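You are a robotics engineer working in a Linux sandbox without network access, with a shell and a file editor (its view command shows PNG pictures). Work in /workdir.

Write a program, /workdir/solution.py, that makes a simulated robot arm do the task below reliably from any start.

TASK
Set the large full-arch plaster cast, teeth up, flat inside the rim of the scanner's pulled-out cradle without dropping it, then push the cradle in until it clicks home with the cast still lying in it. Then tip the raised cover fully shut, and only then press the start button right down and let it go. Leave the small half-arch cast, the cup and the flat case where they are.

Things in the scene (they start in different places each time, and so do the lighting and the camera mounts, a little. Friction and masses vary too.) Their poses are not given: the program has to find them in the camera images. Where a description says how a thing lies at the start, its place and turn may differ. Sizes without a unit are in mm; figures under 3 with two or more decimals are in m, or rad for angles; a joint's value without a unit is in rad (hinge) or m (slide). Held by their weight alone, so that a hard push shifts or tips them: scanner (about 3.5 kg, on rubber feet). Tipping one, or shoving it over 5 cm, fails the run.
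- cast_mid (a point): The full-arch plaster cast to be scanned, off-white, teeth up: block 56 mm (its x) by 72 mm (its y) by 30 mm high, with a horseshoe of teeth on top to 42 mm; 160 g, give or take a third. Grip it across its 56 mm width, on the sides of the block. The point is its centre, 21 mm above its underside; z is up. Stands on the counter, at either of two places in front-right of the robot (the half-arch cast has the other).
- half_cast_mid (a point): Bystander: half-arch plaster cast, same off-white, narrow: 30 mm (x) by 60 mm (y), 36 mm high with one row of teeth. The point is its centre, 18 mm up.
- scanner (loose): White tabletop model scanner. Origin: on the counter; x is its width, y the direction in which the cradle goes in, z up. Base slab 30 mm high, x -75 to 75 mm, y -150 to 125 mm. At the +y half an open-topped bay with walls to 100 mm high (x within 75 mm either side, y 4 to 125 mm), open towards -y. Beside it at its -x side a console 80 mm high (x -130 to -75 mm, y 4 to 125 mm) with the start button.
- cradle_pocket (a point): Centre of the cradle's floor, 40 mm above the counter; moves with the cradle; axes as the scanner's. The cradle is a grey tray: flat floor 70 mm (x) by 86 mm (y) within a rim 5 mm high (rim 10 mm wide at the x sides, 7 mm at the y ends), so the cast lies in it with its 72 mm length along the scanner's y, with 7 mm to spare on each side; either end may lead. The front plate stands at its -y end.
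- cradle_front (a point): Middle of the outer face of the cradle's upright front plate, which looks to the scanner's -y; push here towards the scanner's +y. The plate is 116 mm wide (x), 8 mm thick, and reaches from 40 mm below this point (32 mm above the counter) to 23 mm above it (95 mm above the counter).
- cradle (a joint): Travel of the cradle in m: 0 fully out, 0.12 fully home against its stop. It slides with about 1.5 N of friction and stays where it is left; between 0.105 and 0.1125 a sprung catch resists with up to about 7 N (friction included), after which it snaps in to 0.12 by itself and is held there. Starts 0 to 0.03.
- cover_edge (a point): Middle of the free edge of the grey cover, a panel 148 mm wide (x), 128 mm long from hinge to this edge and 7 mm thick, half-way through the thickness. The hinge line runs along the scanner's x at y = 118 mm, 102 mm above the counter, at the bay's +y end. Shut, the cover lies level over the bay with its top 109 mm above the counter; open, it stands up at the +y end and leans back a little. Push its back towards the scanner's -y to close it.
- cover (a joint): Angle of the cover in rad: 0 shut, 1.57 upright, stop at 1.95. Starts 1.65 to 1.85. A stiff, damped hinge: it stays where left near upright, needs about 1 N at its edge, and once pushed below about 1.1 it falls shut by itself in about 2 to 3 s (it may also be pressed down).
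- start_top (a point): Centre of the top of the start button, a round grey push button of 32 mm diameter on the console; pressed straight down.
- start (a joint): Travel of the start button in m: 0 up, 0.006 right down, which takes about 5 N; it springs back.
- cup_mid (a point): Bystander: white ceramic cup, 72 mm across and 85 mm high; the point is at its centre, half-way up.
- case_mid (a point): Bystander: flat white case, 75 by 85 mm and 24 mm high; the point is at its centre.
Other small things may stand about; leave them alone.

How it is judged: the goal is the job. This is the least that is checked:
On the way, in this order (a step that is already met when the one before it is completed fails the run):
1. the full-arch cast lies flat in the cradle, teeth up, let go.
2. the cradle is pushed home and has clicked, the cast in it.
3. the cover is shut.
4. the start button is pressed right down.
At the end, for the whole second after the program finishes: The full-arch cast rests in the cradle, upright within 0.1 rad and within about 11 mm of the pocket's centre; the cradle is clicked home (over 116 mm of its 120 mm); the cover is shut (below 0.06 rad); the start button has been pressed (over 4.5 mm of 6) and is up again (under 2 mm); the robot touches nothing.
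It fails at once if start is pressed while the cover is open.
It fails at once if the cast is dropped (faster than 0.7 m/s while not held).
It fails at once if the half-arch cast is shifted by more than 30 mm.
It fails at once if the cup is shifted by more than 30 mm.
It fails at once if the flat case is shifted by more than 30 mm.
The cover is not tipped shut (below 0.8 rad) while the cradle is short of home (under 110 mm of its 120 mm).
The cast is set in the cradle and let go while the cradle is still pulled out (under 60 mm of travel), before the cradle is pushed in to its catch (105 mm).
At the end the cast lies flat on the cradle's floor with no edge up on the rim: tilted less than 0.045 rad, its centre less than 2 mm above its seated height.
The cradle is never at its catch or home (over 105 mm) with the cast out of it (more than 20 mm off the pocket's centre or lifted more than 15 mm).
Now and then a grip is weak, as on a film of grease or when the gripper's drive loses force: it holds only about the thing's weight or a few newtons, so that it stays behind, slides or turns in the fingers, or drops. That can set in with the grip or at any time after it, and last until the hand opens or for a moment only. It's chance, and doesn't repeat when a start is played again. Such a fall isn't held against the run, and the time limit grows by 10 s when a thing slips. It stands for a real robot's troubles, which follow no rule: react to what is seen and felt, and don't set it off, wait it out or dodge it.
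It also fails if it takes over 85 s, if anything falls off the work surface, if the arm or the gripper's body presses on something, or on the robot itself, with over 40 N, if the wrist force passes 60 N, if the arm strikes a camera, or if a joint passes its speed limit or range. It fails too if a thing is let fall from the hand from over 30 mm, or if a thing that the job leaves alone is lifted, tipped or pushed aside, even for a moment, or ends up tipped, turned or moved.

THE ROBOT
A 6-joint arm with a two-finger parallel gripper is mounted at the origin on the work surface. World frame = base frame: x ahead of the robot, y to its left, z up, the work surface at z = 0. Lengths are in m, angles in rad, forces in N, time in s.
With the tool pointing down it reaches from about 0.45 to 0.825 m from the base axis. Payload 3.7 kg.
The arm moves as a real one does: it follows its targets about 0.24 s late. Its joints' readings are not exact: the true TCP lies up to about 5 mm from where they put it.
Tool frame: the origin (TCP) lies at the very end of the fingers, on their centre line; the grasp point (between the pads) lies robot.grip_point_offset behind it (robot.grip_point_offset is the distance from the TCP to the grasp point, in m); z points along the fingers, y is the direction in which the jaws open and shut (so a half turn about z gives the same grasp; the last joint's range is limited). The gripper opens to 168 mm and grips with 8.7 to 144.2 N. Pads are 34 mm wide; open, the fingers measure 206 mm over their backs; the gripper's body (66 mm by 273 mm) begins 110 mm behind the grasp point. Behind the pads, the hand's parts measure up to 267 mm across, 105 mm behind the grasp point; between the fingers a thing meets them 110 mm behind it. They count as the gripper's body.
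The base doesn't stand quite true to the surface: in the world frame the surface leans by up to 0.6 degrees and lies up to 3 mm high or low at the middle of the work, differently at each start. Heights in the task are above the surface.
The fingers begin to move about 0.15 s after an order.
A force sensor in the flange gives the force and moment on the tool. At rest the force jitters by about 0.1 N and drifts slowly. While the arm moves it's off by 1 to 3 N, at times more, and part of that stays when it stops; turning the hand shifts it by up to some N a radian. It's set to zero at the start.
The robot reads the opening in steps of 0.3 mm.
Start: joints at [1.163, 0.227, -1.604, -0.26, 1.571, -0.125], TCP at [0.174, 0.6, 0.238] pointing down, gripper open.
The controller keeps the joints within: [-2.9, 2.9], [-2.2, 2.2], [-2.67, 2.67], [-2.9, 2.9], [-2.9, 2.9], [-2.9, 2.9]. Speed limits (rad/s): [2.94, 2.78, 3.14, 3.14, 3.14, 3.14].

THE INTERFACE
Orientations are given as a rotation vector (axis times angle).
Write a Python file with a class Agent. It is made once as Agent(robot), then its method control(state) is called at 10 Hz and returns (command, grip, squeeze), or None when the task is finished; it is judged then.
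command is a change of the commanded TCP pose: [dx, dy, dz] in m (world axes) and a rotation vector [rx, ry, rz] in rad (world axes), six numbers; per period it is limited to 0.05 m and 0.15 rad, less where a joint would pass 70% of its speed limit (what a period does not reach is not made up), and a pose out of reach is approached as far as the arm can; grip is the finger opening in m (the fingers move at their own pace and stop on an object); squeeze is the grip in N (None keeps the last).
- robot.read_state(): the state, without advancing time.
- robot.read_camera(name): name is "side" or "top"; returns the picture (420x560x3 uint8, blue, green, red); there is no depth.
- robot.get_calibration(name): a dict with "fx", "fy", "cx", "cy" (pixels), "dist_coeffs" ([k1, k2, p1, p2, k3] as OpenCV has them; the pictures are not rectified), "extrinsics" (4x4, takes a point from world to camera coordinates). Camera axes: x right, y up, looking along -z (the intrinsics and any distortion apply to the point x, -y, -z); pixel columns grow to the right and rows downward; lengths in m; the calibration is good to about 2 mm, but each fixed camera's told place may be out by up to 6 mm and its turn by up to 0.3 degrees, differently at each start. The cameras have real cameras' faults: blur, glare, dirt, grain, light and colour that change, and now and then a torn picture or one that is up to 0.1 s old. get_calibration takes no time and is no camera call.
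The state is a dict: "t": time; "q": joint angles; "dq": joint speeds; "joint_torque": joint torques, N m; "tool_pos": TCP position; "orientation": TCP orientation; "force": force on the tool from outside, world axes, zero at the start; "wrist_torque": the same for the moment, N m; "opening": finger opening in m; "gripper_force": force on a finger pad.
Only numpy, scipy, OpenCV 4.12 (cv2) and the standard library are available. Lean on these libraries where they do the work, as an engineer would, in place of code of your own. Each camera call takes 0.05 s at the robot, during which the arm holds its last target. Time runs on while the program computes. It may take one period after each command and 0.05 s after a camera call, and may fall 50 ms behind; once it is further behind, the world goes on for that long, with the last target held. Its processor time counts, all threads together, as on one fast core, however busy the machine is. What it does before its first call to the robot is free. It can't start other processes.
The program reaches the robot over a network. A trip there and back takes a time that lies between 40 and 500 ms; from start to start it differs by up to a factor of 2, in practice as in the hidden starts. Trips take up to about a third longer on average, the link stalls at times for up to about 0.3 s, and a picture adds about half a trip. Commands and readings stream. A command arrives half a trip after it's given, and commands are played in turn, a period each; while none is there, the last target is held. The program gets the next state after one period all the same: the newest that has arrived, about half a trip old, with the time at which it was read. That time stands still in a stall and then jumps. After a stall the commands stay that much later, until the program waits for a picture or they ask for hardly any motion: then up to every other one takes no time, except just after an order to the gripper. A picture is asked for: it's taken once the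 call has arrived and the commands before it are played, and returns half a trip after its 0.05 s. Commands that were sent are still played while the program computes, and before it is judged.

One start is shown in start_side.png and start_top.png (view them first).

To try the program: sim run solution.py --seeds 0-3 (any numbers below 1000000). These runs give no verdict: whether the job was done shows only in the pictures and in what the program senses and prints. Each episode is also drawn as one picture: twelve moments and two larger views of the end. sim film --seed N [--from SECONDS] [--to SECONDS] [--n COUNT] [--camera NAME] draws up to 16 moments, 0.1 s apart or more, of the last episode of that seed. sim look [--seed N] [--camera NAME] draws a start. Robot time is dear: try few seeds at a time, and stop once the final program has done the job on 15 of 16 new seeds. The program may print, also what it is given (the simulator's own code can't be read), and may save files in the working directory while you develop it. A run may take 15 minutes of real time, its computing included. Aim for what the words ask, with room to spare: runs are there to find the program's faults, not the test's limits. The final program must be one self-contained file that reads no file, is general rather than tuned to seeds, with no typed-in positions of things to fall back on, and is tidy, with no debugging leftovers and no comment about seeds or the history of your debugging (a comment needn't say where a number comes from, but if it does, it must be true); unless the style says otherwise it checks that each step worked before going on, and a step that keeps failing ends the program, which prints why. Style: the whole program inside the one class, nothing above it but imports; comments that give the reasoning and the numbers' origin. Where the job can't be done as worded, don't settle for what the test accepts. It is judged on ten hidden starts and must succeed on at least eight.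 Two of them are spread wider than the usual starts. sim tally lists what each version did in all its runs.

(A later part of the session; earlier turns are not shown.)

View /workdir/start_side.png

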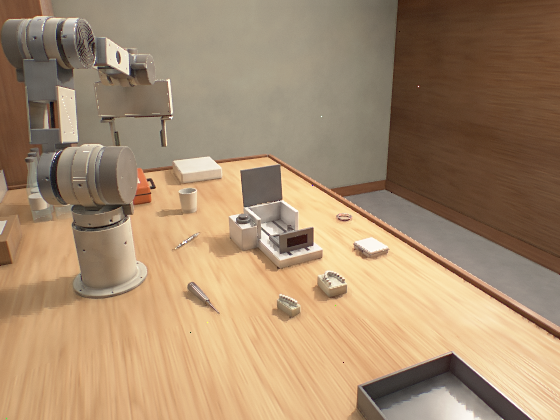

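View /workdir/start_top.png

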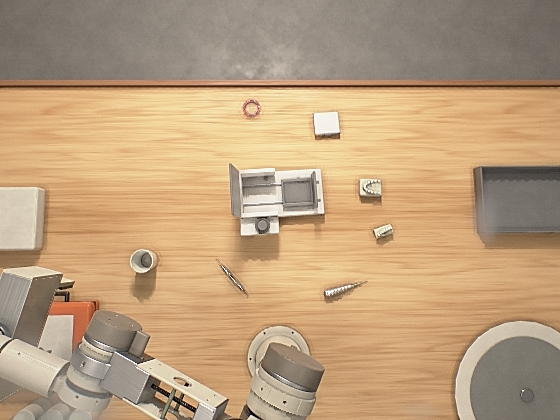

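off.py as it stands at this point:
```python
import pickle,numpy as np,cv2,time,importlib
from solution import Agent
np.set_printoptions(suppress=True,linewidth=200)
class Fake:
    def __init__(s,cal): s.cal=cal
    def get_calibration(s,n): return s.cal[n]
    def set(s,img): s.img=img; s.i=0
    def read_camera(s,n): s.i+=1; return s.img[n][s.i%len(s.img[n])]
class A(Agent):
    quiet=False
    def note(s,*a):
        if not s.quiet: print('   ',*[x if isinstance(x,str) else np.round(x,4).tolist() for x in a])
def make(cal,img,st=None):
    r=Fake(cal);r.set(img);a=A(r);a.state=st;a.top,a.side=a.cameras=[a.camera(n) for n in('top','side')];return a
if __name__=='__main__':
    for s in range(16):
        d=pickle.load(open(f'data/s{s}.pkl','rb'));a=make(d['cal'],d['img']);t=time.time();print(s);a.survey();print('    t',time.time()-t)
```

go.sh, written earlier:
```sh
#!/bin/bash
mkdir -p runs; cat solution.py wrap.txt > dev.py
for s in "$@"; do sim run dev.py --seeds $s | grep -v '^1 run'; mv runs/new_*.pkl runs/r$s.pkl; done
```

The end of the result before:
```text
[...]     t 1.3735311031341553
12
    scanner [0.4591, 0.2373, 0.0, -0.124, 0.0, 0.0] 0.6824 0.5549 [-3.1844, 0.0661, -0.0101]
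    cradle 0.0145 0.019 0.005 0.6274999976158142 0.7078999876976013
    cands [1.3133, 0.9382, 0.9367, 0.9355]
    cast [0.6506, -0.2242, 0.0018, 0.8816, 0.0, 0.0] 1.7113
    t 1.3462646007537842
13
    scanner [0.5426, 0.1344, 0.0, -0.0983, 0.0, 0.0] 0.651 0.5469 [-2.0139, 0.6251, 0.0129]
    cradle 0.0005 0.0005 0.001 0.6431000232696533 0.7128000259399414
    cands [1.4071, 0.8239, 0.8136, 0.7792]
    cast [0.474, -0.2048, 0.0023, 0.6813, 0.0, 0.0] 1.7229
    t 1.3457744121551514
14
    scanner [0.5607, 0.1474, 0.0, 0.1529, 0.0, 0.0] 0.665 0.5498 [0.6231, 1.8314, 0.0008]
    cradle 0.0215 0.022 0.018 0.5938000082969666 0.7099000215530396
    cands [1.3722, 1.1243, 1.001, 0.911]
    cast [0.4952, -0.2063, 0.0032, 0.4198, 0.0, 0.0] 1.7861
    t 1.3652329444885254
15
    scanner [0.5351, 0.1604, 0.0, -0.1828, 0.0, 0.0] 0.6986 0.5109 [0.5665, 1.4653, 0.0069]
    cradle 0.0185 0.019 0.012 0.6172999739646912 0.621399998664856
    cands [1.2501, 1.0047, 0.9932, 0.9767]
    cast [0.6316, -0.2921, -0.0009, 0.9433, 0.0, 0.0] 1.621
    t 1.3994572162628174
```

```bash
cd /workdir; cat > dr.py <<'E'
from off import *
def tile(a,c,img,p,w,h,k,items):
    raw=np.median(img[c.name],0).astype(np.uint8)
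    o=(a.project(c,np.array(p))-[w/2,h/2]).astype(int).clip(0)
    z=cv2.resize(cv2.copyMakeBorder(raw,0,200,0,200,0)[o[1]:o[1]+h,o[0]:o[0]+w],(w*k,h*k),interpolation=cv2.INTER_CUBIC)
    for W,col in items:
        for u,v in a.project(c,W).reshape(-1,2,2):
            f=lambda q:tuple((((q-o+.5)*k-.5)*16).astype(int))
            cv2.line(z,f(u),f(u+.5*(v-u)),col,1,cv2.LINE_AA,4)
    return z
if __name__=='__main__':
  rows=[]
  for s in (12,15):
    d=pickle.load(open(f'data/s{s}.pkl','rb'));a=make(d['cal'],d['img']);a.survey()
    cr=a.segments(a.box_lines(a.CRADLE_BOXES[0])+[a.TRAY_OUTLINE,a.WINDOW_OUTLINE]);cp=np.r_[a.pocket(0),a.scanner[3:]]
    rows.append(cv2.hconcat([tile(a,c,d['img'],a.on_scanner(-.02,0,.06),105,90,9,[(a.transform(a.visible_body(c),a.scanner),(0,0,255)),(a.transform(a.visible(c,cr,cp,a.CRADLE_BOXES),cp),(0,255,0))]) for c in a.cameras]))
  cv2.imwrite('z.png',cv2.vconcat(rows))
E
python3 dr.py >/dev/null
```

View /workdir/z.png

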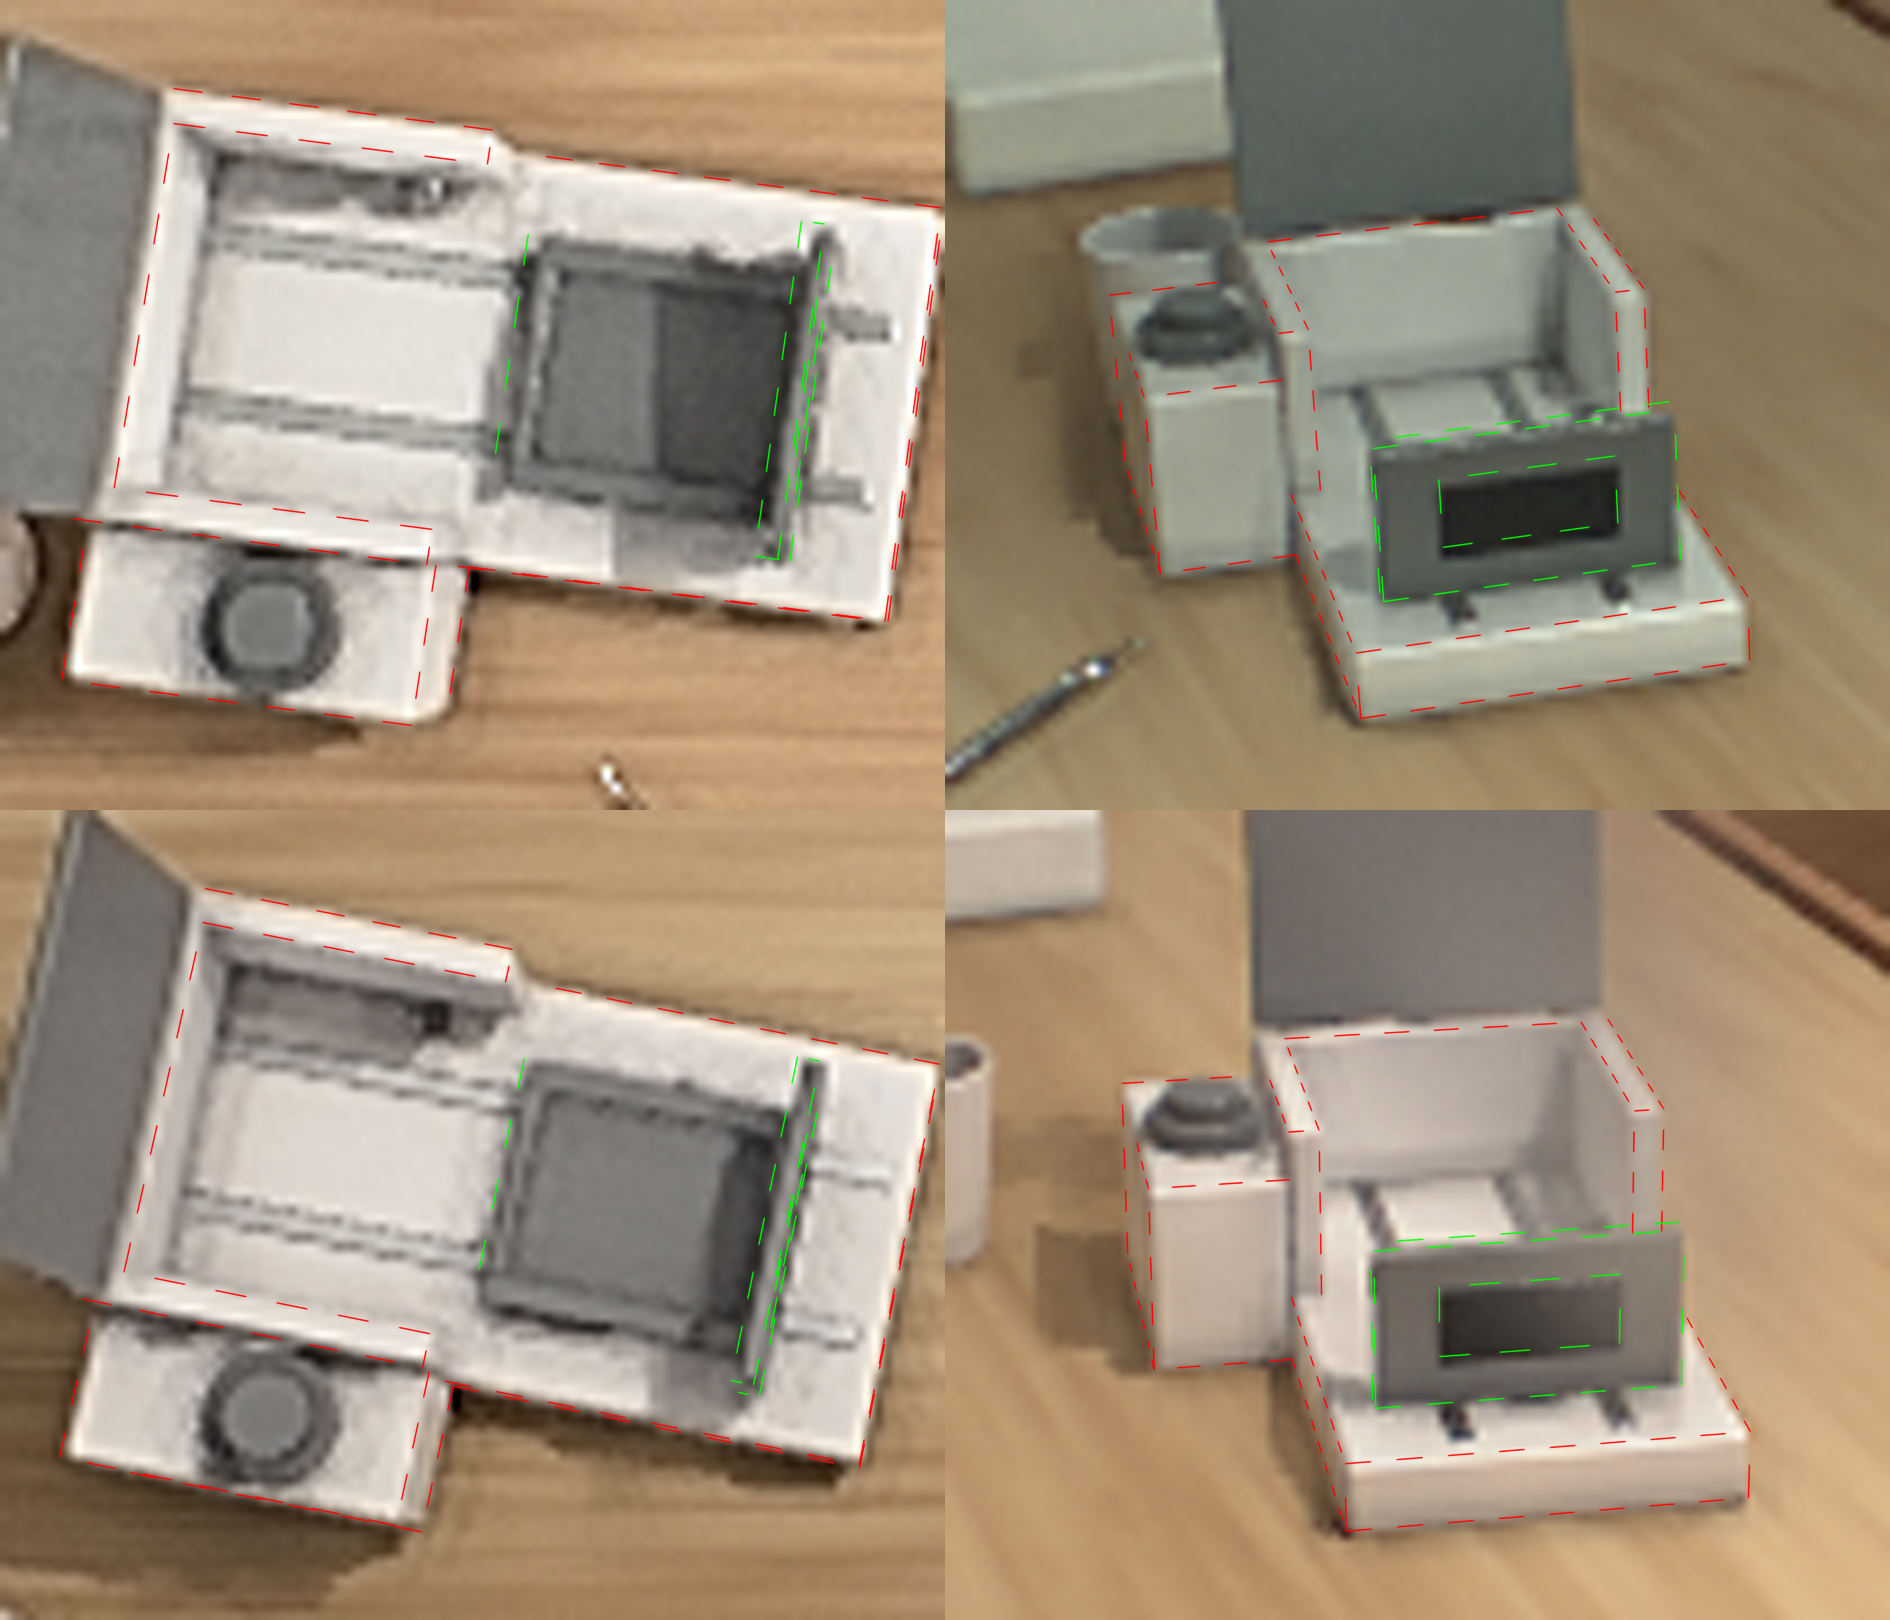

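```bash
cd /workdir; cat > t4.py <<'E'
from off import *
A.quiet=True
As=[]
for s in range(16):
    d=pickle.load(open(f'data/s{s}.pkl','rb'));a=make(d['cal'],d['img']);a.survey();As.append(a)
def scan(name,f,vals,ref=lambda a:a.scanner,dark=False):
    for k in(0,1):
        sc=[np.mean([a.edge_score(a.cameras[k],a.segments(f(v)),ref(a),dark)[0] for a in As]) for v in vals]
        print(name,['top','side'][k],vals[np.argmax(sc)],np.round(sc,2))
scan('wall+',lambda v:[[(v,4,100),(v,113,100)]],np.arange(60,70))
scan('wall-',lambda v:[[(-v,4,100),(-v,113,100)]],np.arange(60,70))
scan('wallv',lambda v:[[(v,4,50),(v,4,100)]],np.arange(60,70))
scan('back',lambda v:[[(-60,v,100),(60,v,100)]],np.arange(108,120))
scan('bottom',lambda v:[[(-75,-150,v),(75,-150,v)],[(-75,4,v),(-130,4,v)]],np.arange(-3,7))
scan('slabtop',lambda v:[[(-75,-150,v),(75,-150,v)]],np.arange(25,35))
scan('slabfront',lambda v:[[(-75,v,30),(75,v,30)]],np.arange(-155,-145))
scan('conback',lambda v:[[(-130,v,80),(-75,v,80)]],np.arange(120,130))
scan('backfloor',lambda v:[[(-55,v,30),(55,v,30)]],np.arange(108,120))
scan('rail',lambda v:[[(v,10,32),(v,100,32)],[(-v,10,32),(-v,100,32)]],np.arange(20,38))
ring=lambda r,z,x=-102,y=55:[[(x+r*np.cos(t),y+r*np.sin(t),z) for t in np.linspace(0,2*np.pi,13)]]
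scan('collar',lambda v:ring(v,86),np.arange(20,28))
scan('collarz',lambda v:[ring(24,v)[0][6:]],np.arange(76,92))
scan('collarx',lambda v:ring(24,86,x=v),np.arange(-106,-98))
scan('collary',lambda v:ring(24,86,y=v),np.arange(50,60))
scan('btnz',lambda v:ring(16,v),np.arange(92,106))
T=np.arange(-.01,.045,.0005)
cues={'rear':(0,[[(45,50,45),(-45,50,45)]],1),'front':(0,[[(-58,-58,95),(58,-58,95)]],1),'frontb':(0,[[(-58,-58,32),(58,-58,32)]],1),
'ears':(0,[[(58,-50,95),(46,-50,95)],[(-46,-50,95),(-58,-50,95)]],1),'rimin':(0,[[(-35,43,45),(35,43,45)]],0),'win':(1,[A.WINDOW_OUTLINE],1),
'plate':(1,[[(-58,-58,95),(-58,-58,32),(58,-58,32),(58,-58,95)],[(58,-50,95),(-58,-50,95)]],1)}
print(list(cues))
for s,a in enumerate(As):
    P=a.scanner+np.outer(-.07+T,np.r_[a.along(1),0,0,0])
    print(s,a.scanner[1].round(2),[round(1e3*T[a.edge_score(a.cameras[k],a.segments(l),P,dk).argmax()].item(),1) for k,l,dk in cues.values()])
E
python3 t4.py
```

```bash
cd /workdir; ./go.sh 1
```

```text
wall+ top 62 [0.42 0.44 0.45 0.44 0.41 0.36 0.31 0.26 0.27 0.34]
wall+ side 60 [0.51 0.51 0.5  0.47 0.44 0.4  0.38 0.38 0.4  0.44]
wall- top 62 [0.47 0.51 0.52 0.5  0.46 0.39 0.29 0.18 0.11 0.21]
wall- side 62 [0.53 0.54 0.54 0.53 0.5  0.45 0.37 0.27 0.21 0.24]
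wallv top 69 [0.33 0.35 0.38 0.43 0.47 0.51 0.54 0.57 0.6  0.64]
wallv side 69 [0.35 0.38 0.4  0.4  0.39 0.37 0.36 0.36 0.38 0.44]
back top 115 [0.34 0.28 0.25 0.35 0.44 0.52 0.57 0.59 0.57 0.53 0.52 0.48]
back side 119 [0.37 0.4  0.44 0.48 0.52 0.55 0.58 0.6  0.62 0.63 0.65 0.66]
bottom top 6 [0.64 0.64 0.65 0.65 0.65 0.65 0.66 0.66 0.66 0.66]
bottom side 3 [0.44 0.44 0.45 0.46 0.48 0.49 0.5  0.5  0.49 0.47]
slabtop top 30 [0.68 0.69 0.69 0.69 0.69 0.69 0.69 0.69 0.69 0.69]
slabtop side 28 [0.46 0.49 0.51 0.51 0.5  0.48 0.44 0.41 0.38 0.36]
slabfront top -151 [0.5  0.57 0.63 0.67 0.69 0.69 0.66 0.6  0.52 0.42]
slabfront side -154 [0.51 0.51 0.51 0.5  0.49 0.48 0.46 0.44 0.42 0.4 ]
conback top 124 [0.54 0.61 0.66 0.68 0.69 0.67 0.63 0.57 0.49 0.38]
conback side 124 [0.58 0.59 0.59 0.59 0.59 0.59 0.58 0.58 0.57 0.56]
backfloor top 113 [0.26 0.29 0.34 0.43 0.51 0.55 0.54 0.5  0.45 0.43 0.4  0.39]
backfloor side 108 [0.38 0.37 0.36 0.36 0.35 0.34 0.33 0.32 0.31 0.3  0.29 0.28]
rail top 24 [0.28 0.35 0.41 0.44 0.46 0.45 0.43 0.38 0.31 0.24 0.21 0.2  0.26 0.33 0.38 0.39 0.39 0.37]
rail side 25 [0.4  0.44 0.47 0.5  0.51 0.52 0.5  0.47 0.43 0.35 0.28 0.28 0.36 0.41 0.45 0.47 0.47 0.46]
collar top 24 [0.4  0.47 0.53 0.57 0.58 0.58 0.58 0.56]
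collar side 27 [0.41 0.44 0.49 0.53 0.55 0.57 0.59 0.59]
collarz top 77 [0.58 0.58 0.58 0.58 0.58 0.57 0.57 0.57 0.57 0.57 0.57 0.57 0.56 0.56 0.56 0.56]
collarz side 81 [0.49 0.56 0.62 0.66 0.68 0.69 0.69 0.68 0.64 0.59 0.52 0.43 0.37 0.37 0.38 0.37]
collarx top -100 [0.53 0.55 0.57 0.58 0.58 0.58 0.59 0.58]
collarx side -103 [0.53 0.54 0.55 0.56 0.55 0.55 0.53 0.51]
collary top 54 [0.48 0.52 0.56 0.58 0.59 0.58 0.57 0.54 0.5  0.45]
collary side 51 [0.58 0.58 0.58 0.57 0.56 0.55 0.54 0.53 0.51 0.49]
btnz top 94 [0.54 0.54 0.54 0.54 0.54 0.54 0.54 0.53 0.53 0.52 0.52 0.51 0.51 0.5 ]
btnz side 100 [0.5  0.49 0.47 0.45 0.45 0.47 0.51 0.53 0.55 0.55 0.54 0.52 0.5  0.47]
['rear', 'front', 'frontb', 'ears', 'rimin', 'win', 'plate']
0 0.03 [23.0, 20.0, 30.0, 25.0, 27.0, 19.5, 20.0]
1 0.05 [10.5, 20.5, 14.0, 5.5, 18.5, 7.5, 9.0]
2 0.17 [12.0, 12.5, 14.0, 14.5, 19.0, 16.0, 11.5]
3 0.12 [-1.0, -10.0, -6.0, -3.5, 5.5, 2.5, 0.0]
4 0.12 [18.5, 15.5, 17.0, 19.5, 26.0, 16.0, 17.0]
5 -0.0 [-1.0, -2.5, 5.5, -1.5, 6.0, -2.0, -3.0]
6 0.17 [29.5, 25.5, 28.0, 30.0, 36.0, 30.5, 31.5]
7 0.0 [8.0, -8.5, 9.5, 3.0, 9.0, 5.0, 3.0]
8 0.06 [31.5, 25.5, 29.5, 32.0, 38.5, 25.0, 25.5]
9 0.1 [15.0, 29.5, 28.0, 18.5, 22.0, 19.5, 19.5]
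10 0.01 [16.5, 26.0, 20.5, 15.5, 16.5, 14.0, 11.5]
11 0.04 [6.5, 11.5, 9.0, 8.5, 13.5, 3.0, 4.0]
12 0.24 [19.0, 14.5, 20.5, 10.5, 26.0, 5.0, 5.0]
13 0.13 [0.5, -2.0, -2.5, -0.5, 6.5, 1.0, -0.5]
14 0.15 [22.0, 17.0, 23.5, 37.5, 29.0, 18.0, 24.0]
15 0.16 [19.0, 13.5, 16.0, 20.0, 26.5, 12.0, 12.5]
```

```text
seed 1: ran (35.74 s, 1.17 s of it while the program computed)
  peaks (forces smoothed over 0.04 s; joint_speed as a share of its limit): {'wrist_N': 16.15, 'joint_speed': 0.25}
  printed:
    0.0 track [0.5843, 0.0454, 0.0, 0.1852, 0.0, 0.0] 0.6502
    0.0 scanner [0.5843, 0.0454, 0.0, 0.1852, 0.0, 0.0] 0.6502 0.4935 [3.7467, 2.9254, 0.0142]
    0.0 cradle 0.009 0.0105 0.0075 0.5030999779701233 0.7174000144004822
    0.0 cands [1.3572, 0.877, 0.8607, 0.8132]
    0.0 cast [0.3972, -0.35, -0.0008, 5.7729, 0.0, 0.0] 1.6488
    6.9 hand [-0.0078, 0.0094, 0.0018] 0.9556
    9.3 hand [-0.0044, 0.0098, -0.0009] 0.9853
    18.5 contact [0.5959, -0.0144, 0.0535]
    21.1 track [0.5842, 0.0453, 0.0, 0.1807, 0.0, 0.0] 0.6738
    21.1 cradle 0.0045 0.002 0.008 0.590499997138977 0.7275999784469604
    21.1 cands [1.4617, 0.9417, 0.8999, 0.8865]
    21.1 cast [0.5956, -0.0163, 0.04, 0.1413, 0.0, 0.0] 1.1342
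    21.1 seat [0.0001, 0.0029, 0.0] [0.0056, 0.0031]
    27.3 contact [0.5913, 0.0059, 0.0557]
    29.5 track [0.5841, 0.0456, 0.0, 0.1806, 0.0, 0.0] 0.6851
    29.5 cradle 0.108 0.019 0.106 0.7197999954223633 0.7267000079154968
    Stopped: the arm did not reach its target.
seed 1 drawn, picture: /workdir/pics/film_20_1.png
```

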